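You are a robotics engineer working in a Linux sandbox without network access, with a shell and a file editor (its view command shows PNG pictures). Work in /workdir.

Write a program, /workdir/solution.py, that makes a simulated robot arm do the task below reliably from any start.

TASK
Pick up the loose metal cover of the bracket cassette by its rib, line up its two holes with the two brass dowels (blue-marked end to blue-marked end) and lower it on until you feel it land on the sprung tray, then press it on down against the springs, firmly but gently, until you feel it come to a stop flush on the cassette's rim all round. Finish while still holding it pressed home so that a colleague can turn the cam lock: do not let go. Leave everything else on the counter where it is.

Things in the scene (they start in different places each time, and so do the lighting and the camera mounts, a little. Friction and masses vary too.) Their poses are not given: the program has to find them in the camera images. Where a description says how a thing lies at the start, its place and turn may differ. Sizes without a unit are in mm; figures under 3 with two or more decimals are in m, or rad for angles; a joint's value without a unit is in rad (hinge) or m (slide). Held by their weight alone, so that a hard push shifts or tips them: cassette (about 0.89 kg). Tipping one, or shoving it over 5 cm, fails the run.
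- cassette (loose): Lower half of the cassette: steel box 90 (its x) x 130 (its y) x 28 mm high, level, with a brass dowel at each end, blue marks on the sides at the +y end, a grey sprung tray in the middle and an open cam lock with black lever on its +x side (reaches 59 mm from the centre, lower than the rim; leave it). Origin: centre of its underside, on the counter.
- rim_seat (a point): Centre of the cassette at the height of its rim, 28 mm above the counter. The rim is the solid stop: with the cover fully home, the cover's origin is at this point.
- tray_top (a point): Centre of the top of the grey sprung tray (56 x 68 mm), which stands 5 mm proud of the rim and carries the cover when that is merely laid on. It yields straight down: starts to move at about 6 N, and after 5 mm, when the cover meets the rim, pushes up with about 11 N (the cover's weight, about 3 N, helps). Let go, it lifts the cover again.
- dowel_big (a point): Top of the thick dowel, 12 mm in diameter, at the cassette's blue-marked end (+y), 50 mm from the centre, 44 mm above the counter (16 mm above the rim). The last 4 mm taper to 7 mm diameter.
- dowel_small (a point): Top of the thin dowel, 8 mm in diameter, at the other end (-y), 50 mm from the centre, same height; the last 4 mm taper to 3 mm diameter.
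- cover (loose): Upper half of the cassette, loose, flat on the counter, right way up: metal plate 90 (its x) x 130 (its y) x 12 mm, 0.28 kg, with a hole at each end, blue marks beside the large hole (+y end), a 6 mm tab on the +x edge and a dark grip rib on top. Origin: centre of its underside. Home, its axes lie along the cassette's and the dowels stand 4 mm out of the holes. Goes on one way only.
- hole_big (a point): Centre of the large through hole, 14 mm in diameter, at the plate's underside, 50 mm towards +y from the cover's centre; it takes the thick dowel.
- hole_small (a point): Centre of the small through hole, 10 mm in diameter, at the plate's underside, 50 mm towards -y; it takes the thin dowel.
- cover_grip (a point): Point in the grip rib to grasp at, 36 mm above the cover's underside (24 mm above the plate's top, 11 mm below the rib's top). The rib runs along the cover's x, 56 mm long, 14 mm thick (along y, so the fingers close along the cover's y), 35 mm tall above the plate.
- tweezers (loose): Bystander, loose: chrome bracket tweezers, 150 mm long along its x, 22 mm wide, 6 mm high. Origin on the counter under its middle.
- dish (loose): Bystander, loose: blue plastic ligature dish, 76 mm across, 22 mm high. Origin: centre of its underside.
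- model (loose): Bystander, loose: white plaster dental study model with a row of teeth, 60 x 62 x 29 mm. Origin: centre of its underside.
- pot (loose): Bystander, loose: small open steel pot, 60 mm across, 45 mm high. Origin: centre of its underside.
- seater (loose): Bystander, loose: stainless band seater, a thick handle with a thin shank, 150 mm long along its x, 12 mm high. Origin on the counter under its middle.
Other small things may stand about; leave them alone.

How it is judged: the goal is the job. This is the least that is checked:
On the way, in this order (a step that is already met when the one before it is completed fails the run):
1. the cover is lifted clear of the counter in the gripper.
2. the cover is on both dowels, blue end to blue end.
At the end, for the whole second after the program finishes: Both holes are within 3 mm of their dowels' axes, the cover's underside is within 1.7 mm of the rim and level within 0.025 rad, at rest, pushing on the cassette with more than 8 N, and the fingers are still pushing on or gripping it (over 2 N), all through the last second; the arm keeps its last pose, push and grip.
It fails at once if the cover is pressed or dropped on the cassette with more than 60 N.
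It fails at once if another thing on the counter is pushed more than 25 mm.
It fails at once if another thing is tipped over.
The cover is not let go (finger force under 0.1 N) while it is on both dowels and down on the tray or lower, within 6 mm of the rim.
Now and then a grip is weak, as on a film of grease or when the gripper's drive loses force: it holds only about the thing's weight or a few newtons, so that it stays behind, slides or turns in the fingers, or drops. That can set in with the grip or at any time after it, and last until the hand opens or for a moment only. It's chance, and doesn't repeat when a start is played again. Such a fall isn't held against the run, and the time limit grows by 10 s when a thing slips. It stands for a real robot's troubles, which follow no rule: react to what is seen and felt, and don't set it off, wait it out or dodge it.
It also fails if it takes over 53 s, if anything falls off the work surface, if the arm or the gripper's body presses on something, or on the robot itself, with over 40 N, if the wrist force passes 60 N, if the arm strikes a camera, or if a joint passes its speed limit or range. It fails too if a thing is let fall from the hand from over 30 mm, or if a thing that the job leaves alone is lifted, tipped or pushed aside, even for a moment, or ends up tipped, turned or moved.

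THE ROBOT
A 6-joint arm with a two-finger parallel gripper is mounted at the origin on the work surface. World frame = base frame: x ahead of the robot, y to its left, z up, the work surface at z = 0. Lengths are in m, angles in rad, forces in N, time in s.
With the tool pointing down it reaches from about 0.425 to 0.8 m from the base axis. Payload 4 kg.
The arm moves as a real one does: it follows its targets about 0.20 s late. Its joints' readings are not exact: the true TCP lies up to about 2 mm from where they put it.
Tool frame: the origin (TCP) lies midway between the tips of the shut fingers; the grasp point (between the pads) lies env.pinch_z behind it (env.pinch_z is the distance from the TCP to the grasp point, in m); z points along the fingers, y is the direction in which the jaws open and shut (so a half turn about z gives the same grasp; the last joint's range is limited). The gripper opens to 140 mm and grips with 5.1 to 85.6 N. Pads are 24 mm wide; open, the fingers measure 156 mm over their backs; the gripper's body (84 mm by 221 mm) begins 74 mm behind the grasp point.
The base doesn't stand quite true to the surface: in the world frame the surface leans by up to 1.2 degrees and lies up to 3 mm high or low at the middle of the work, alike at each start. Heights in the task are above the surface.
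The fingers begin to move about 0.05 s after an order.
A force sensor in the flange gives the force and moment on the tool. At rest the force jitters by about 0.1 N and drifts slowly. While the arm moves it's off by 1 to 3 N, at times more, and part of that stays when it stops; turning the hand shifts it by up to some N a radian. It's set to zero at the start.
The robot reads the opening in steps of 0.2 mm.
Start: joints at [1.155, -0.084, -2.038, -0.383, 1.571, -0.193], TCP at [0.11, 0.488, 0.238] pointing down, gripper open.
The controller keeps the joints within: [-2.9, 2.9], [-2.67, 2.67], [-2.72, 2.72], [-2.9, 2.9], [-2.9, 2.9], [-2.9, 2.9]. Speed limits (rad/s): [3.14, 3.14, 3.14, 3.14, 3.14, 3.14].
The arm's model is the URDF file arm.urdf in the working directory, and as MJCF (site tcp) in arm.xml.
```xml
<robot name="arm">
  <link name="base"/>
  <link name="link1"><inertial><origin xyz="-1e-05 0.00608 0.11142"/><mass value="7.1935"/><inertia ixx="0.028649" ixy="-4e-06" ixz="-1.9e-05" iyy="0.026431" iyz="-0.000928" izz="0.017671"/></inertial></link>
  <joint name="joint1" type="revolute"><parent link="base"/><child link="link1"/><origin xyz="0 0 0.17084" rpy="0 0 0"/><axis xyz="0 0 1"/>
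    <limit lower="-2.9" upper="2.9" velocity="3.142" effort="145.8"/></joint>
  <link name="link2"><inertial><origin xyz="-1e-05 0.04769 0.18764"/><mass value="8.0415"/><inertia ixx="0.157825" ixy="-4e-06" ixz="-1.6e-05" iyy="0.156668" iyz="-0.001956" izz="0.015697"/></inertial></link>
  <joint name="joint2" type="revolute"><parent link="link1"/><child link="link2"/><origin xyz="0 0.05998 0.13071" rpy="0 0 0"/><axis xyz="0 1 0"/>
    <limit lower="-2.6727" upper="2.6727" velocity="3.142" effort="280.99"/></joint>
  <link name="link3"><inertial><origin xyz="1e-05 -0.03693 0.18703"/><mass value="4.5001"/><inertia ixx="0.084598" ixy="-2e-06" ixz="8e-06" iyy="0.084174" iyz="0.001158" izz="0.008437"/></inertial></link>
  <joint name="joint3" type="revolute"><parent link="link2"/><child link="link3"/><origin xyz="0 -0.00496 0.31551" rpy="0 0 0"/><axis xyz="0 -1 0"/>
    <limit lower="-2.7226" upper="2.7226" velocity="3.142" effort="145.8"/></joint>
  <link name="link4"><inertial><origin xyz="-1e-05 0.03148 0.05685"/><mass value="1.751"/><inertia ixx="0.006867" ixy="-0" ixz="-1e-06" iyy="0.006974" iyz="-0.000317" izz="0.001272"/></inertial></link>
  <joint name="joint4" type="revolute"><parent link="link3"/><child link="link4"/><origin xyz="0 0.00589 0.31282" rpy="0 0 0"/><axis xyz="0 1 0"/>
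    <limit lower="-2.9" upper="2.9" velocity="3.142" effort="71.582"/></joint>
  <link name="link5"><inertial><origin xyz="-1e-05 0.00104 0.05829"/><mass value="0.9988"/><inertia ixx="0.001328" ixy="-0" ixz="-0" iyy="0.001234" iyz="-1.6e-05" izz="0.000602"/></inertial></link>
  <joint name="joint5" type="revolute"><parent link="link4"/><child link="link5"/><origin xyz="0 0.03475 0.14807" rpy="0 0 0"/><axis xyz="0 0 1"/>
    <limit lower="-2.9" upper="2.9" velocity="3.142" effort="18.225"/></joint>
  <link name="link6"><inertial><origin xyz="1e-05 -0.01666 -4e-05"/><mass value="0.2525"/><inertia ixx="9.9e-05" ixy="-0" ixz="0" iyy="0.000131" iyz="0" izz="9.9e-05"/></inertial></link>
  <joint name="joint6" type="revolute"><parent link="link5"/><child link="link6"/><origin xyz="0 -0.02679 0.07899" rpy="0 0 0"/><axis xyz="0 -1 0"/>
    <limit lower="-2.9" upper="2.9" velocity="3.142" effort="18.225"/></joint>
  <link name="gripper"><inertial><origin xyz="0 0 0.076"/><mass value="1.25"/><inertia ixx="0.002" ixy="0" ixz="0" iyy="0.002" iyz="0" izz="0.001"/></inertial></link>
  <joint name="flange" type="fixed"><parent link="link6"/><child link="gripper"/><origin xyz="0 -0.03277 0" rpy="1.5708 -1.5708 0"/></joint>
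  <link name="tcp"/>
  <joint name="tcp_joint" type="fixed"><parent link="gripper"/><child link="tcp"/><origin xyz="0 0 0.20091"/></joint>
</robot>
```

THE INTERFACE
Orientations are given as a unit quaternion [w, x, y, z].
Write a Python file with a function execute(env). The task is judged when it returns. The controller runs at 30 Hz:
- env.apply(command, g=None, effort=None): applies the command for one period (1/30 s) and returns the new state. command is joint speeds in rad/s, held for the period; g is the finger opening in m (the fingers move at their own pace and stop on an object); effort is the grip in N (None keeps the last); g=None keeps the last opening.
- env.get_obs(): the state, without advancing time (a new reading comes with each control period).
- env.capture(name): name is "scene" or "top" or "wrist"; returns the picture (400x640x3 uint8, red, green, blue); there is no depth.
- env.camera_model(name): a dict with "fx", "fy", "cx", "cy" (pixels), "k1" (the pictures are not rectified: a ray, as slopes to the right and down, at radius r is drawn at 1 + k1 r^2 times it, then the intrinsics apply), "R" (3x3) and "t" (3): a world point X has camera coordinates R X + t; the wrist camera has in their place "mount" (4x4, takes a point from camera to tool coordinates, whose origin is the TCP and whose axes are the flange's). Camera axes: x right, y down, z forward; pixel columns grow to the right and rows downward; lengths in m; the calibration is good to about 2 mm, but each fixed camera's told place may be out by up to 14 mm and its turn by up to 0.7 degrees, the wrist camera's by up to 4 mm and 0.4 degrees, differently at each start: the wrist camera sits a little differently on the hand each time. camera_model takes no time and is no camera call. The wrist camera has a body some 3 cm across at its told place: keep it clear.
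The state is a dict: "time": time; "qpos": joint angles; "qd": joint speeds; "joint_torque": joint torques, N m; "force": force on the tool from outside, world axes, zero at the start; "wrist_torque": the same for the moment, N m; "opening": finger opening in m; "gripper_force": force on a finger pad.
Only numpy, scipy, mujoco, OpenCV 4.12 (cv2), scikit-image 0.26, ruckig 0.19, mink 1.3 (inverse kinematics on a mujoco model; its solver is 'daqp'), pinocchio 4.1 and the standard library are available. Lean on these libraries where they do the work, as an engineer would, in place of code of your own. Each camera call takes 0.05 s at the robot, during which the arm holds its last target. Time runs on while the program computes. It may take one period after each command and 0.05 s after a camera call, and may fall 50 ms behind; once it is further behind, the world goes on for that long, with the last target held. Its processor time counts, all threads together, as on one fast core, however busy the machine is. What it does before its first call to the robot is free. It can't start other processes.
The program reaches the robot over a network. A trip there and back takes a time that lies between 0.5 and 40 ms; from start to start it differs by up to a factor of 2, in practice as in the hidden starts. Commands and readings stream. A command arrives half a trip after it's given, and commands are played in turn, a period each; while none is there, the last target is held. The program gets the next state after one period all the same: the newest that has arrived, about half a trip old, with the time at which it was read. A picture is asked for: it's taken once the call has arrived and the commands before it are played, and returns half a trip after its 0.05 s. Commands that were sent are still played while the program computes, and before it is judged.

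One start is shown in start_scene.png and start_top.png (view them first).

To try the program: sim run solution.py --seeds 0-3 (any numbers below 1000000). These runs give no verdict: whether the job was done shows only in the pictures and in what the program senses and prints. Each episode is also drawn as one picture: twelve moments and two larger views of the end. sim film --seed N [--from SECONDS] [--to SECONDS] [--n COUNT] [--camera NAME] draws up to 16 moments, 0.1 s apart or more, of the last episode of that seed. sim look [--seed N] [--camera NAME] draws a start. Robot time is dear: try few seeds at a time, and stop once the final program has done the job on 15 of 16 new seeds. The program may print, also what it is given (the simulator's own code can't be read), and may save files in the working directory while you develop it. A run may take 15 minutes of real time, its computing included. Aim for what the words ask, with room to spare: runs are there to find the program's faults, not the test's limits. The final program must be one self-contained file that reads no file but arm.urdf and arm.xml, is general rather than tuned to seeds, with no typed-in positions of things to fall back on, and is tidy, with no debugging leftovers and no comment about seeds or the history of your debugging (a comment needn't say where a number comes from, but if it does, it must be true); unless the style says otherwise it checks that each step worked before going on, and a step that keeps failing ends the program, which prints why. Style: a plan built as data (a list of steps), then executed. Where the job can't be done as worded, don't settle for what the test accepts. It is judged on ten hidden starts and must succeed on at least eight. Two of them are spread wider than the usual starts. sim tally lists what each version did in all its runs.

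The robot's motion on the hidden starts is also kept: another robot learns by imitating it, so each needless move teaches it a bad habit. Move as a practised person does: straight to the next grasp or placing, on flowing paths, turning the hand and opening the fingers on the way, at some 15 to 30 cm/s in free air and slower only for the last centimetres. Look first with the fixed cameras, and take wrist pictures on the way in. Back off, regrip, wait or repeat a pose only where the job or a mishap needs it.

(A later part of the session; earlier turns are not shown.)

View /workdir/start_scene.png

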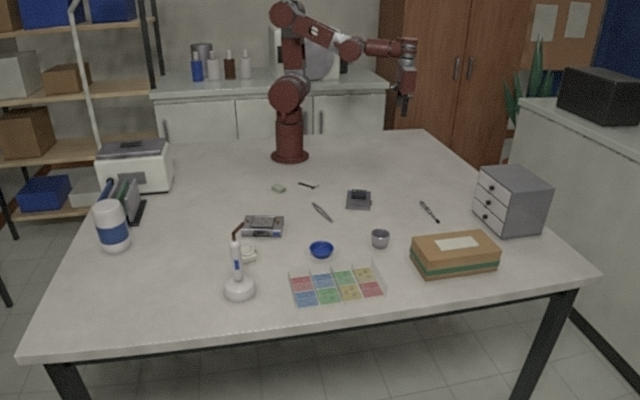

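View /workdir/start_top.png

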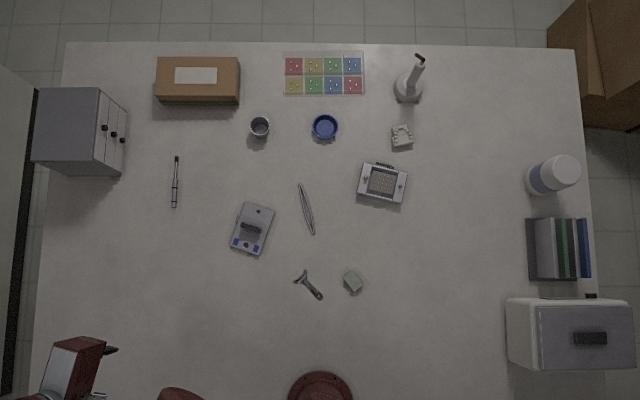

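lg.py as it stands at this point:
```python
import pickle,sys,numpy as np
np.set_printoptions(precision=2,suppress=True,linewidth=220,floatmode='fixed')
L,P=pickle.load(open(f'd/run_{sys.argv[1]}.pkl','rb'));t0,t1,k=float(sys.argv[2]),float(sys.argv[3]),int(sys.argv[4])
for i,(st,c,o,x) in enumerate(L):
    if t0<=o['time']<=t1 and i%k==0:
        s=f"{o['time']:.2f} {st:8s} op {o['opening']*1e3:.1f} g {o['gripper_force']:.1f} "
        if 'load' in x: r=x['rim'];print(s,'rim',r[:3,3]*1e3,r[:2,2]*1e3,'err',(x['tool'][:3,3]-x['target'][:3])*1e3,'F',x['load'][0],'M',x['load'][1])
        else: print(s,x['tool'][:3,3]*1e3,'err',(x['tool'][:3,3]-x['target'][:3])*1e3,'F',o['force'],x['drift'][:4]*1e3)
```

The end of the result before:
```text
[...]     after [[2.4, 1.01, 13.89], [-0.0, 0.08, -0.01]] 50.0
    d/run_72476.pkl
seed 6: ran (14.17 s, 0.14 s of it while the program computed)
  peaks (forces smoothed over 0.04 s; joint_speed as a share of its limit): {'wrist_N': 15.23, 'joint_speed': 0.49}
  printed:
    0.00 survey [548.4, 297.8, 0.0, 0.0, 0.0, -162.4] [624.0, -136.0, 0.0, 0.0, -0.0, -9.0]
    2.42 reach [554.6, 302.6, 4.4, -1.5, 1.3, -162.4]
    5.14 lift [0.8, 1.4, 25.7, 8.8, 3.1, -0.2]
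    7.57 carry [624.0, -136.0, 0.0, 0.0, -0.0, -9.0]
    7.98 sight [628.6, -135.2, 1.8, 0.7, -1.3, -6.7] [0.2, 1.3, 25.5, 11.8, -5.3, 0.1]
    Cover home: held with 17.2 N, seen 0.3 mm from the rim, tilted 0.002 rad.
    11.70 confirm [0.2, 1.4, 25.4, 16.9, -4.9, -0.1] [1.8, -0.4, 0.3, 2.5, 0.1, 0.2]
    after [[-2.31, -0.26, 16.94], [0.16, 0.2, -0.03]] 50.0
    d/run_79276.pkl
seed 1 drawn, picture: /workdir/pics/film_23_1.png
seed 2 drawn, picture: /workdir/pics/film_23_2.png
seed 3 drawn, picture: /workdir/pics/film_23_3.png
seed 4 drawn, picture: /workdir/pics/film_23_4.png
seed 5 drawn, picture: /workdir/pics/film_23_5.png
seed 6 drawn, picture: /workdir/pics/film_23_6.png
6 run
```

```bash
cd /workdir; python lg.py 72476 9 17 4;echo; python lg.py 72476 27.5 40 6; echo; python lg.py 72476 53 58 5; cat > pv.py <<'E'
import pickle,sys,numpy as np,cv2
ims=[]
for a in sys.argv[1:]:
    n,st=a.split(':');L,P=pickle.load(open(f'd/run_{n}.pkl','rb'))
    for p in P:
        if p[0] in st.split(',') or st=='':
            im=p[4][:330,:,::-1].copy();cv2.putText(im,f"{n} {p[0]} {p[3]['time']:.1f}",(5,322),0,.6,(0,255,255));ims.append(im)
ims+=[ims[0]*0]*2
cv2.imwrite('m.png',np.vstack([np.hstack(ims[i:i+3]) for i in range(0,len(ims)-2,3)]))
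E
python pv.py 72476:carry,sight,confirm 10849:carry,sight 81535:carry,sight,confirm 79276:carry
```

View /workdir/m.png

```text
9.08 line up  op 13.9 g 50.0  [464.90 186.94  80.02] err [-17.53   4.19   4.37] F [ 4.32 -2.52 -1.91] [-0.34 -6.20  9.46 -4.10]
9.22 line up  op 13.9 g 50.0  [476.11 183.95  76.12] err [-6.96  1.37  0.67] F [ 4.71 -2.43 -3.10] [-0.40 -6.15  9.49 -4.14]
9.35 line up  op 13.9 g 50.0  [480.51 183.07  74.90] err [-2.57  0.49 -0.55] F [ 5.00 -2.24 -2.13] [-0.40 -6.07  9.39 -4.05]
9.48 lower    op 13.9 g 50.0  rim [-1.45  0.12 22.42] [1.55 0.34] err [-1.06  0.42  1.56] F [-0.15  0.07 -0.14] M [-0.01 -0.02 -0.00]
9.62 lower    op 13.9 g 50.0  rim [-0.53  0.26 21.82] [0.41 0.08] err [-0.40  0.31  2.65] F [-0.12  0.04  0.07] M [-0.00 -0.03  0.00]
9.75 lower    op 13.9 g 50.0  rim [-0.28  0.11 19.89] [0.70 0.32] err [-0.16  0.14  2.82] F [ 0.23  0.11 -0.16] M [-0.02  0.05 -0.01]
9.88 lower    op 13.9 g 50.0  rim [ 0.13  0.11 18.02] [0.25 0.20] err [0.25 0.05 3.10] F [-0.25  0.14  0.07] M [-0.03 -0.05  0.01]
10.02 lower    op 13.9 g 50.0  rim [ 0.54  0.17 16.22] [-0.43 -0.05] err [0.52 0.02 3.36] F [ 0.08 -0.05 -0.13] M [-0.01  0.00 -0.00]
10.15 lower    op 13.9 g 50.0  rim [ 0.21  0.02 13.89] [0.21 0.19] err [ 0.14 -0.04  3.11] F [ 0.13 -0.07 -0.16] M [-0.00  0.02 -0.00]
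10.28 lower    op 13.9 g 50.0  rim [ 0.00 -0.08 11.63] [0.52 0.31] err [-0.02 -0.07  3.04] F [ 0.07 -0.18 -0.15] M [ 0.03  0.02 -0.00]
10.42 lower    op 13.9 g 50.0  rim [-0.05 -0.11  9.48] [0.58 0.37] err [-0.09 -0.09  2.96] F [-0.12  0.12  0.04] M [-0.04 -0.03  0.00]
10.55 lower    op 13.9 g 50.0  rim [-0.09 -0.13  7.33] [0.66 0.38] err [-0.12 -0.11  2.46] F [-0.29  0.53 -0.29] M [-0.10 -0.07 -0.00]
10.68 lower    op 13.9 g 50.0  rim [-0.05 -0.12  5.44] [0.43 0.30] err [ 0.33 -0.01  2.25] F [-0.73  0.05  1.21] M [-0.04 -0.09  0.02]
10.82 press    op 13.9 g 50.0  rim [0.88 0.34 4.96] [-2.14 -0.84] err [0.84 0.13 2.26] F [-1.62 -0.35  6.36] M [ 0.02  0.02 -0.02]
10.95 press    op 13.9 g 50.0  rim [0.87 0.32 3.79] [-2.01 -0.83] err [0.87 0.12 1.82] F [-1.93 -0.28  7.55] M [ 0.04 -0.12 -0.04]
11.08 press    op 13.9 g 50.0  rim [0.82 0.30 2.87] [-1.90 -0.83] err [0.86 0.13 1.65] F [-1.06 -0.03  8.15] M [ 0.02 -0.07 -0.04]
11.22 press    op 13.9 g 50.0  rim [0.83 0.32 2.21] [-2.10 -0.94] err [0.88 0.13 1.63] F [-1.16 -0.00  8.28] M [-0.01 -0.01 -0.03]
11.35 press    op 13.9 g 50.0  rim [0.86 0.34 1.60] [-2.27 -0.99] err [0.89 0.16 1.62] F [-1.64 -0.03  9.04] M [-0.02 -0.00 -0.04]
11.48 press    op 13.9 g 50.0  rim [0.85 0.35 1.01] [-2.34 -1.00] err [0.93 0.15 1.59] F [-2.06  0.15  9.79] M [-0.08  0.01 -0.05]
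11.62 press    op 13.9 g 50.0  rim [0.85 0.36 0.46] [-2.40 -1.03] err [1.02 0.17 1.59] F [-2.35 -0.16 10.25] M [-0.02  0.06 -0.05]
11.75 press    op 13.9 g 50.0  rim [1.06 0.35 0.11] [-3.04 -1.11] err [1.34 0.13 1.77] F [-2.92 -0.50 11.48] M [ 0.01 -0.02 -0.04]
11.88 press    op 13.9 g 50.0  rim [ 1.29  0.36 -0.17] [-3.77 -1.20] err [1.67 0.11 1.94] F [-2.66 -0.65 11.45] M [ 0.03 -0.08 -0.02]
12.02 press    op 13.9 g 50.0  rim [ 1.47  0.36 -0.43] [-4.48 -1.29] err [1.88 0.08 2.12] F [-2.04 -0.53 11.32] M [-0.01 -0.06 -0.02]
12.15 press    op 13.9 g 50.0  rim [ 1.60  0.35 -0.72] [-5.04 -1.40] err [1.99 0.05 2.27] F [-1.05 -0.51 11.55] M [-0.02  0.04 -0.03]
12.28 press    op 13.9 g 50.0  rim [ 1.69  0.34 -1.07] [-5.40 -1.43] err [2.08 0.04 2.37] F [-0.69 -0.47 11.60] M [-0.03  0.04 -0.02]
12.42 press    op 13.9 g 50.0  rim [ 1.78  0.36 -1.44] [-5.60 -1.54] err [2.15 0.02 2.44] F [-0.93 -0.58 11.62] M [ 0.01 -0.04 -0.01]
12.55 press    op 13.9 g 50.0  rim [ 1.86  0.35 -1.82] [-5.81 -1.58] err [2.25 0.01 2.52] F [-0.70 -0.52 11.36] M [-0.00 -0.03 -0.01]
12.68 press    op 13.9 g 50.0  rim [ 1.92  0.34 -2.26] [-5.88 -1.57] err [2.28 0.00 2.53] F [-0.43 -0.79 11.78] M [ 0.05  0.02 -0.00]
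12.82 press    op 13.9 g 50.0  rim [ 1.97  0.35 -2.66] [-6.04 -1.59] err [ 2.31 -0.01  2.55] F [-0.60 -0.68 11.82] M [ 0.03 -0.03  0.01]
12.95 press    op 13.9 g 50.0  rim [ 2.00  0.36 -3.09] [-6.07 -1.62] err [ 2.35 -0.01  2.56] F [-0.65 -0.65 11.90] M [ 0.03 -0.07 -0.00]
13.08 press    op 13.9 g 50.0  rim [ 2.02  0.37 -3.52] [-6.11 -1.65] err [ 2.37 -0.01  2.58] F [-0.32 -0.62 11.71] M [ 0.01 -0.00 -0.01]
13.22 press    op 13.9 g 50.0  rim [ 2.04  0.36 -3.94] [-6.17 -1.64] err [ 2.37 -0.01  2.58] F [-0.43 -0.76 11.39] M [ 0.03 -0.04  0.00]
13.35 press    op 13.9 g 50.0  rim [ 2.02  0.38 -4.39] [-6.14 -1.64] err [ 2.41 -0.01  2.63] F [-0.04 -0.76 11.38] M [ 0.02  0.02 -0.01]
13.48 press    op 13.9 g 50.0  rim [ 2.06  0.37 -4.82] [-6.21 -1.67] err [ 2.41 -0.00  2.63] F [-0.11 -0.87 11.44] M [ 0.04  0.01 -0.00]
13.62 press    op 13.9 g 50.0  rim [ 2.07  0.36 -5.28] [-6.20 -1.66] err [ 2.41 -0.02  2.62] F [-0.26 -0.64 11.33] M [-0.01 -0.02 -0.01]
13.75 press    op 13.9 g 50.0  rim [ 2.05  0.38 -5.75] [-6.18 -1.66] err [2.44 0.00 2.66] F [-0.12 -0.95 11.40] M [ 0.06  0.01 -0.00]
13.88 press    op 13.9 g 50.0  rim [ 2.07  0.39 -6.20] [-6.21 -1.69] err [ 2.43 -0.03  2.63] F [ 0.01 -0.64 11.41] M [-0.00  0.02 -0.02]
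14.02 press    op 13.9 g 50.0  rim [ 2.10  0.39 -6.64] [-6.26 -1.73] err [ 2.44 -0.01  2.62] F [ 0.08 -0.78 11.71] M [ 0.04  0.06 -0.01]
14.15 press    op 13.9 g 50.0  rim [ 2.08  0.40 -7.10] [-6.23 -1.71] err [2.43 0.01 2.61] F [ 0.02 -0.66 11.72] M [ 0.02  0.04 -0.01]
14.28 press    op 13.9 g 50.0  rim [ 2.10  0.39 -7.56] [-6.24 -1.70] err [ 2.44 -0.00  2.61] F [-0.03 -0.68 11.74] M [ 0.03  0.02 -0.01]
14.42 press    op 13.9 g 50.0  rim [ 2.10  0.39 -8.00] [-6.23 -1.68] err [2.45 0.01 2.63] F [ 0.07 -0.44 11.32] M [-0.02  0.05 -0.01]
14.55 press    op 13.9 g 50.0  rim [ 2.11  0.38 -8.44] [-6.25 -1.69] err [2.45 0.00 2.62] F [-0.16 -0.50 11.64] M [-0.01 -0.00 -0.01]
14.68 press    op 13.9 g 50.0  rim [ 2.11  0.37 -8.91] [-6.22 -1.68] err [ 2.47 -0.00  2.62] F [ 0.01 -0.42 11.63] M [-0.02  0.03 -0.01]
14.82 press    op 13.9 g 50.0  rim [ 2.11  0.40 -9.34] [-6.25 -1.72] err [2.46 0.01 2.62] F [-0.27 -0.75 11.75] M [ 0.04 -0.02 -0.00]
14.95 press    op 13.9 g 50.0  rim [ 2.12  0.38 -9.79] [-6.24 -1.69] err [2.45 0.01 2.58] F [-0.27 -0.50 12.07] M [ 0.01 -0.01 -0.00]
15.08 press    op 13.9 g 50.0  rim [  2.13   0.39 -10.23] [-6.27 -1.70] err [2.47 0.01 2.58] F [-0.55 -0.47 12.24] M [ 0.00 -0.06  0.01]
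15.22 press    op 13.9 g 50.0  rim [  2.11   0.40 -10.67] [-6.23 -1.72] err [2.47 0.01 2.58] F [-0.54 -0.37 11.88] M [-0.02 -0.06  0.00]
15.35 press    op 13.9 g 51.2  rim [  2.15   0.42 -11.07] [-6.30 -1.77] err [ 2.51 -0.00  2.63] F [-0.58 -0.36 11.88] M [-0.02 -0.07  0.01]
15.48 press    op 13.9 g 54.0  rim [  2.25   0.44 -11.21] [-7.08 -1.72] err [2.80 0.06 2.83] F [-4.50 -1.43 16.91] M [-0.00 -0.05 -0.00]
15.62 press    op 13.9 g 54.8  rim [  2.51   0.54 -11.25] [-7.96 -2.09] err [3.39 0.22 2.92] F [-5.09 -1.35 18.69] M [-0.03 -0.04  0.01]
15.75 press    op 13.9 g 54.8  rim [  2.57   0.60 -11.23] [-8.63 -2.41] err [3.72 0.30 2.97] F [-4.23 -1.11 18.46] M [-0.06 -0.03  0.00]
15.97 put down op 13.9 g 54.6  rim [  2.56   0.59 -11.23] [-9.25 -2.87] err [3.70 0.30 1.41] F [ 0.28  0.03 14.29] M [-0.08 -0.00 -0.00]
16.10 put down op 13.9 g 54.7  rim [  2.47   0.55 -11.22] [-9.04 -2.89] err [ 3.26  0.20 -9.09] F [ 1.65  0.61 12.99] M [-0.14 -0.00 -0.00]
16.23 put down op 13.9 g 54.3  rim [ 0.49 -0.28 -8.93] [-3.40 -0.86] err [  1.27  -0.17 -25.37] F [2.47 0.25 6.96] M [ 0.04 -0.15 -0.05]
16.37 put down op 13.9 g 52.6  rim [-3.75 -1.98 -0.15] [7.98 3.94] err [ -2.98  -0.85 -36.32] F [ 0.49 -0.31 -2.07] M [ 0.05 -0.05 -0.00]
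16.50 put down op 13.9 g 52.6  rim [-3.47 -1.79 19.09] [7.02 3.49] err [ -2.03  -0.68 -29.80] F [ 1.03 -0.04 -0.84] M [-0.02  0.19 -0.01]
16.63 put down op 13.9 g 52.6  rim [-2.47 -1.31 38.47] [3.99 2.23] err [ -1.53   0.10 -15.28] F [ 0.51  0.70 -0.89] M [-0.16  0.10  0.00]
16.77 put down op 13.9 g 52.6  rim [-2.31 -1.24 49.85] [2.99 1.74] err [-4.38  7.05 -6.22] F [-0.10 -0.10  0.32] M [-0.00 -0.03  0.01]
16.90 put down op 13.9 g 52.6  rim [-0.74 -3.39 53.91] [3.33 1.44] err [-10.08  21.48  -3.19] F [-0.88  0.55  0.04] M [-0.05 -0.15  0.02]

27.54 lower    op 13.9 g 50.0  rim [-0.38  0.10 19.34] [0.84 0.34] err [-0.25  0.16  2.79] F [ 0.15 -0.03  0.05] M [ 0.01  0.03 -0.00]
27.74 lower    op 13.9 g 50.0  rim [ 0.25  0.13 16.57] [0.07 0.06] err [0.37 0.09 3.26] F [-0.09 -0.16  0.12] M [ 0.03 -0.01  0.00]
27.94 lower    op 13.9 g 50.0  rim [ 0.19  0.05 13.39] [0.15 0.11] err [ 0.12 -0.02  3.14] F [-0.06 -0.23 -0.32] M [ 0.03 -0.01  0.01]
28.14 lower    op 13.9 g 50.0  rim [-0.04 -0.06 10.06] [0.53 0.22] err [-0.05 -0.05  3.07] F [-0.12 -0.19  0.23] M [ 0.04 -0.03 -0.01]
28.34 lower    op 13.9 g 50.0  rim [-0.13 -0.09  6.82] [0.68 0.30] err [-0.13 -0.07  2.32] F [ 0.47  0.28 -0.33] M [-0.07  0.08 -0.02]
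28.54 press    op 13.9 g 50.0  rim [0.74 0.28 5.15] [-1.80 -0.95] err [0.92 0.16 2.49] F [-0.96 -0.34  4.63] M [ 0.12 -0.06  0.02]
28.74 press    op 13.9 g 50.0  rim [0.88 0.36 3.58] [-2.09 -1.22] err [0.95 0.19 1.85] F [-1.56 -0.48  7.41] M [ 0.20 -0.08 -0.02]
28.94 press    op 13.9 g 50.0  rim [0.90 0.36 2.45] [-2.61 -2.35] err [0.96 0.22 1.72] F [-0.93  0.04  8.54] M [ 0.17 -0.02 -0.03]
29.14 press    op 13.9 g 50.0  rim [0.91 0.36 1.50] [-3.05 -4.11] err [0.96 0.21 1.71] F [-1.43 -0.15  9.18] M [ 0.14  0.02 -0.04]
29.34 press    op 13.9 g 50.0  rim [0.94 0.39 0.66] [-3.05 -5.26] err [0.97 0.21 1.65] F [-1.84  0.19 10.43] M [ 0.03  0.10 -0.04]
29.54 press    op 13.9 g 50.0  rim [1.16 0.45 0.15] [-3.80 -5.73] err [1.53 0.25 1.94] F [-4.07 -0.58 13.55] M [ 0.05  0.09 -0.02]
29.74 press    op 13.9 g 50.0  rim [1.62 0.61 0.13] [-5.56 -6.33] err [2.34 0.36 2.28] F [-5.10 -0.86 16.87] M [0.03 0.15 0.01]
29.94 press    op 13.9 g 50.0  rim [1.71 0.65 0.14] [-6.70 -6.86] err [2.90 0.47 2.47] F [-4.52 -0.90 17.72] M [0.06 0.23 0.03]
30.14 press    op 13.9 g 50.0  rim [1.68 0.66 0.15] [-7.11 -7.43] err [2.92 0.49 2.76] F [-1.41  0.01 15.71] M [0.00 0.29 0.01]
30.34 press    op 13.9 g 50.0  rim [1.68 0.66 0.14] [-6.50 -7.83] err [2.86 0.51 3.05] F [-1.13  0.32 16.98] M [-0.06  0.29  0.01]
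30.54 press    op 13.9 g 50.0  rim [1.71 0.67 0.13] [-4.81 -7.09] err [3.40 0.57 2.94] F [-6.46 -0.92 23.68] M [-0.03  0.14 -0.03]
30.74 press    op 13.9 g 50.0  rim [1.75 0.68 0.12] [-4.22 -7.00] err [3.95 0.65 2.68] F [-4.49 -0.66 22.87] M [-0.02  0.16 -0.02]
30.94 press    op 13.9 g 50.0  rim [1.65 0.65 0.16] [-3.67 -7.34] err [3.83 0.58 2.91] F [ 2.18  1.03 14.19] M [-0.06  0.12 -0.01]
31.14 press    op 13.9 g 50.0  rim [1.57 0.59 0.16] [-3.63 -7.30] err [3.62 0.46 3.41] F [ 2.63  1.18 13.75] M [-0.08  0.13 -0.01]
31.34 press    op 13.9 g 50.0  rim [1.61 0.59 0.15] [-3.78 -7.27] err [3.52 0.43 3.83] F [ 1.35  0.95 15.81] M [-0.10  0.14 -0.01]
31.54 press    op 13.9 g 50.0  rim [1.75 0.64 0.12] [-4.52 -7.31] err [3.94 0.46 3.69] F [-5.30 -0.80 24.20] M [-0.07  0.19 -0.01]
31.74 press    op 13.9 g 50.0  rim [1.77 0.65 0.12] [-4.63 -7.31] err [4.56 0.58 3.28] F [-6.06 -0.91 25.05] M [-0.08  0.17 -0.01]
31.94 press    op 13.9 g 50.0  rim [1.70 0.63 0.15] [-4.55 -7.70] err [4.62 0.55 3.18] F [ 2.28  1.13 16.96] M [-0.12  0.22 -0.01]
32.14 press    op 13.9 g 50.0  rim [1.38 0.42 0.15] [-4.29 -7.36] err [4.17 0.38 3.53] F [ 2.70  0.72 15.35] M [-0.06  0.14 -0.00]
32.34 press    op 13.9 g 50.0  rim [1.39 0.43 0.16] [-4.34 -7.37] err [3.94 0.31 3.87] F [ 2.75  0.84 15.39] M [-0.08  0.15 -0.01]
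32.54 press    op 13.9 g 50.0  rim [1.42 0.41 0.11] [-4.39 -7.16] err [3.87 0.29 4.07] F [-1.56 -0.46 20.58] M [-0.01  0.15  0.00]
32.74 press    op 13.9 g 50.0  rim [1.54 0.47 0.12] [-4.55 -7.10] err [4.43 0.43 3.77] F [-4.79 -1.23 24.74] M [-0.01  0.17  0.01]
32.94 press    op 13.9 g 50.0  rim [1.52 0.47 0.11] [-4.52 -7.10] err [4.89 0.52 3.41] F [-4.74 -1.09 24.52] M [-0.04  0.18  0.01]
33.14 press    op 13.9 g 50.0  rim [1.39 0.40 0.15] [-4.20 -7.28] err [4.67 0.48 3.48] F [ 2.90  0.70 15.59] M [-0.03  0.13 -0.00]
33.34 press    op 13.9 g 50.0  rim [1.20 0.29 0.14] [-3.94 -7.10] err [4.32 0.37 3.84] F [ 3.22  0.53 15.54] M [-0.04  0.21 -0.02]
33.54 press    op 13.9 g 50.0  rim [1.21 0.29 0.14] [-3.88 -7.09] err [4.03 0.34 4.16] F [ 3.48  0.54 15.70] M [-0.04  0.21 -0.01]
33.74 press    op 13.9 g 50.0  rim [1.24 0.30 0.10] [-3.65 -6.60] err [4.19 0.39 4.16] F [-4.16 -1.48 23.76] M [ 0.03  0.13 -0.01]
33.94 press    op 13.9 g 50.0  rim [1.38 0.34 0.12] [-3.66 -6.62] err [4.67 0.55 3.80] F [-4.06 -1.47 24.63] M [ 0.04  0.19 -0.01]
34.14 press    op 13.9 g 50.0  rim [1.35 0.35 0.13] [-3.44 -6.65] err [4.97 0.65 3.46] F [-2.10 -0.90 22.71] M [ 0.02  0.19 -0.01]
34.34 press    op 13.9 g 50.0  rim [1.13 0.26 0.13] [-2.88 -6.59] err [4.53 0.52 3.68] F [ 3.44  0.81 15.57] M [-0.08  0.14 -0.03]
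34.54 press    op 13.9 g 50.0  rim [1.10 0.21 0.14] [-2.81 -6.53] err [4.25 0.48 4.02] F [ 3.34  0.60 15.69] M [-0.04  0.13 -0.02]
34.74 press    op 13.9 g 50.0  rim [1.09 0.20 0.11] [-2.84 -6.43] err [4.06 0.45 4.31] F [ 1.62  0.22 18.00] M [-0.04  0.12 -0.02]
34.94 press    op 13.9 g 50.0  rim [1.17 0.24 0.10] [-3.05 -6.29] err [4.39 0.54 4.03] F [-4.65 -1.46 26.28] M [ 0.01  0.13 -0.02]
35.14 press    op 13.9 g 50.0  rim [1.18 0.24 0.10] [-3.08 -6.29] err [4.78 0.68 3.55] F [-4.36 -1.30 25.79] M [ 0.01  0.14 -0.01]
35.34 press    op 13.9 g 50.0  rim [1.15 0.24 0.15] [-2.93 -6.59] err [4.83 0.67 3.44] F [ 2.60  0.53 16.54] M [-0.05  0.13 -0.02]
35.54 press    op 13.9 g 50.0  rim [0.86 0.10 0.14] [-2.47 -6.42] err [4.35 0.55 3.80] F [ 3.23  0.70 15.37] M [-0.04  0.09 -0.02]
35.74 press    op 13.9 g 50.0  rim [0.85 0.07 0.11] [-2.42 -6.39] err [4.11 0.50 4.15] F [ 3.04  0.66 15.48] M [-0.03  0.08 -0.02]
35.94 press    op 13.9 g 50.0  rim [0.91 0.09 0.12] [-2.80 -6.26] err [4.14 0.49 4.24] F [-2.15 -0.55 22.60] M [-0.03  0.08 -0.02]
36.14 press    op 13.9 g 50.0  rim [0.92 0.08 0.10] [-2.98 -6.22] err [4.58 0.61 3.79] F [-5.18 -1.38 26.06] M [ 0.00  0.10 -0.01]
36.34 press    op 13.9 g 50.0  rim [0.92 0.09 0.11] [-2.93 -6.31] err [5.04 0.72 3.34] F [-3.28 -0.68 23.91] M [-0.06  0.13 -0.02]
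36.54 press    op 13.9 g 50.0  rim [ 0.57 -0.07  0.14] [-2.50 -6.40] err [4.48 0.56 3.60] F [ 3.32  0.70 15.29] M [-0.05  0.09 -0.03]
36.74 press    op 13.9 g 50.0  rim [ 0.49 -0.13  0.13] [-2.40 -6.30] err [4.18 0.52 3.96] F [ 3.04  0.43 15.06] M [-0.01  0.06 -0.02]
36.94 press    op 13.9 g 50.0  rim [ 0.52 -0.10  0.14] [-2.54 -6.27] err [4.06 0.50 4.30] F [ 1.14 -0.03 17.78] M [-0.01  0.06 -0.03]
37.14 press    op 13.9 g 50.0  rim [ 0.56 -0.09  0.10] [-2.96 -6.18] err [4.36 0.59 4.03] F [-4.69 -1.59 25.48] M [ 0.03  0.11 -0.01]
37.34 press    op 13.9 g 50.0  rim [ 0.58 -0.08  0.09] [-2.99 -6.23] err [4.78 0.71 3.59] F [-4.60 -1.42 25.20] M [ 0.00  0.06 -0.00]
37.54 press    op 13.9 g 50.0  rim [ 0.55 -0.08  0.13] [-2.81 -6.60] err [4.88 0.77 3.48] F [ 2.19  0.36 16.88] M [-0.03  0.09 -0.02]
37.74 press    op 13.9 g 50.0  rim [ 0.27 -0.24  0.12] [-2.54 -6.50] err [4.40 0.63 3.84] F [ 3.01  0.60 15.32] M [-0.03  0.06 -0.02]
37.94 press    op 13.9 g 50.0  rim [ 0.28 -0.25  0.13] [-2.54 -6.53] err [4.18 0.59 4.21] F [ 2.92  0.53 15.24] M [-0.01  0.05 -0.02]
38.14 press    op 13.9 g 50.0  rim [ 0.32 -0.24  0.11] [-2.89 -6.38] err [4.16 0.59 4.31] F [-2.03 -0.53 22.18] M [-0.04  0.11 -0.02]
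38.34 press    op 13.9 g 50.0  rim [ 0.37 -0.22  0.09] [-3.16 -6.42] err [4.67 0.70 3.93] F [-4.56 -1.15 25.22] M [-0.02  0.10 -0.01]
38.54 back off op 13.9 g 50.0  rim [ 0.38 -0.22  0.11] [-3.16 -6.48] err [5.01 0.81 3.55] F [-3.95 -1.03 24.34] M [-0.02  0.08 -0.01]
38.74 back off op 13.9 g 50.0  rim [ 0.08 -0.38  0.14] [-2.53 -6.56] err [ 4.43  0.61 -4.57] F [ 3.54  1.06 14.36] M [-0.08  0.01 -0.03]
38.94 back off op 13.9 g 50.0  rim [-2.98 -1.82  3.88] [ 5.88 -3.09] err [  0.85  -0.16 -21.85] F [3.07 0.12 6.84] M [ 0.13 -0.27 -0.02]
39.14 back off op 13.9 g 50.0  rim [-7.26 -3.43 19.09] [16.43  1.20] err [ -2.24  -0.62 -18.18] F [ 0.07 -1.01  0.24] M [ 0.20 -0.02 -0.02]
39.34 back off op 13.9 g 50.0  rim [-6.00 -2.84 35.32] [12.53 -0.37] err [ 3.84 -1.66 -5.01] F [ 0.21 -0.52  0.27] M [ 0.08  0.01 -0.00]
39.54 back off op 13.9 g 50.0  rim [-9.00 -2.56 40.41] [ 9.49 -1.40] err [19.69 -5.08 -2.07] F [ 1.24 -0.54  0.23] M [ 0.07  0.10 -0.01]
39.74 back off op 13.9 g 50.0  rim [-27.68  -1.56  41.92] [ 8.40 -1.54] err [23.83 -5.21 -1.35] F [0.62 0.86 0.42] M [-0.19  0.07 -0.02]
39.94 back off op 13.9 g 50.0  rim [-50.59  -0.90  43.41] [ 5.40 -1.12] err [24.12 -5.10 -1.01] F [ 0.06 -0.33  0.12] M [ 0.06 -0.03 -0.01]

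53.01 lower    op 13.9 g 50.0  rim [-0.05 -0.05 11.11] [0.55 0.26] err [-0.06 -0.05  3.07] F [-0.19  0.19 -0.36] M [-0.03 -0.05  0.00]
53.17 lower    op 13.9 g 50.0  rim [-0.11 -0.09  8.42] [0.62 0.31] err [-0.15 -0.06  2.79] F [-0.06  0.22  0.25] M [-0.00 -0.03 -0.02]
53.34 lower    op 13.9 g 50.0  rim [-0.19 -0.13  5.81] [0.80 0.35] err [ 0.03 -0.01  2.16] F [0.22 0.07 0.58] M [ 0.03  0.05 -0.01]
53.51 press    op 13.9 g 50.0  rim [0.85 0.39 4.98] [-2.14 -1.12] err [0.85 0.21 2.13] F [-1.22 -0.52  6.67] M [0.23 0.05 0.01]
53.67 press    op 13.9 g 50.0  rim [0.84 0.39 3.67] [-1.54 -1.45] err [0.84 0.23 1.76] F [-0.96  0.37  8.23] M [ 0.20  0.02 -0.00]
53.84 press    op 13.9 g 50.0  rim [0.84 0.39 2.75] [-0.84 -2.90] err [0.83 0.25 1.62] F [-0.42  0.33  9.19] M [ 0.23  0.06 -0.01]
54.01 press    op 13.9 g 50.0  rim [0.87 0.39 2.00] [-0.27 -4.55] err [0.87 0.26 1.60] F [-1.36  0.19  9.92] M [ 0.21  0.01 -0.01]
54.17 press    op 13.9 g 50.0  rim [0.87 0.41 1.30] [ 0.26 -6.15] err [0.91 0.24 1.58] F [-2.03  0.28 10.20] M [ 0.12 -0.02 -0.01]
54.34 press    op 13.9 g 50.0  rim [0.85 0.42 0.66] [ 0.56 -7.37] err [0.98 0.20 1.55] F [-2.39  0.52 11.12] M [ 0.05  0.02 -0.02]
54.51 press    op 13.9 g 50.0  rim [1.13 0.47 0.41] [-0.39 -7.92] err [1.58 0.20 1.86] F [-4.37  0.07 14.68] M [ 0.03  0.04 -0.01]
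54.67 press    op 13.9 g 50.0  rim [1.48 0.58 0.39] [-1.79 -8.32] err [2.18 0.27 2.10] F [-4.60 -0.41 16.80] M [ 0.04  0.17 -0.00]
54.84 press    op 13.9 g 50.0  rim [1.54 0.61 0.38] [-2.69 -8.71] err [2.59 0.31 2.26] F [-4.57 -0.25 17.89] M [-0.00  0.23 -0.00]
55.01 press    op 13.9 g 50.0  rim [1.57 0.62 0.40] [-3.32 -9.08] err [2.78 0.29 2.47] F [-2.28  0.25 16.11] M [-0.02  0.26 -0.00]
55.17 press    op 13.9 g 50.0  rim [1.56 0.62 0.40] [-3.45 -9.17] err [2.73 0.28 2.75] F [-1.23  0.38 15.70] M [-0.01  0.29 -0.01]
55.34 press    op 13.9 g 50.0  rim [1.55 0.63 0.40] [-3.24 -9.08] err [2.74 0.27 2.96] F [-2.18  0.23 17.78] M [-0.02  0.26 -0.01]
55.51 press    op 13.9 g 50.0  rim [1.56 0.61 0.38] [-2.27 -8.49] err [3.13 0.32 2.88] F [-6.22 -0.81 22.78] M [ 0.02  0.19 -0.01]
55.67 press    op 13.9 g 50.0  rim [1.62 0.64 0.39] [-1.91 -8.45] err [3.66 0.41 2.69] F [-5.18 -0.88 22.66] M [ 0.07  0.16 -0.01]
55.84 press    op 13.9 g 50.0  rim [1.59 0.62 0.38] [-1.73 -8.48] err [3.98 0.46 2.56] F [-2.89 -0.21 19.83] M [ 0.03  0.14 -0.01]
56.08 after    op 13.9 g 50.0  rim [1.41 0.44 0.54] [ 5.13 -9.34] err [3.73 0.40 2.63] F [ 2.38  1.23 13.88] M [-0.07  0.09 -0.02]
56.25 after    op 13.9 g 50.0  rim [1.33 0.38 0.53] [ 5.22 -9.36] err [3.64 0.37 2.60] F [ 2.19  0.89 13.76] M [ 0.01  0.05 -0.01]
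56.42 after    op 13.9 g 50.0  rim [1.32 0.38 0.53] [ 5.24 -9.38] err [3.65 0.35 2.61] F [ 2.33  0.91 13.85] M [ 0.01  0.08 -0.01]
56.58 after    op 13.9 g 50.0  rim [1.29 0.38 0.52] [ 5.28 -9.35] err [3.63 0.37 2.61] F [ 2.14  0.91 13.72] M [ 0.02  0.03 -0.01]
56.75 after    op 13.9 g 50.0  rim [1.33 0.39 0.55] [ 5.20 -9.39] err [3.63 0.35 2.60] F [ 2.38  0.82 13.82] M [ 0.03  0.08 -0.01]
56.92 after    op 13.9 g 50.0  rim [1.31 0.39 0.53] [ 5.26 -9.40] err [3.65 0.37 2.63] F [ 2.27  0.99 13.92] M [-0.01  0.05 -0.01]
```

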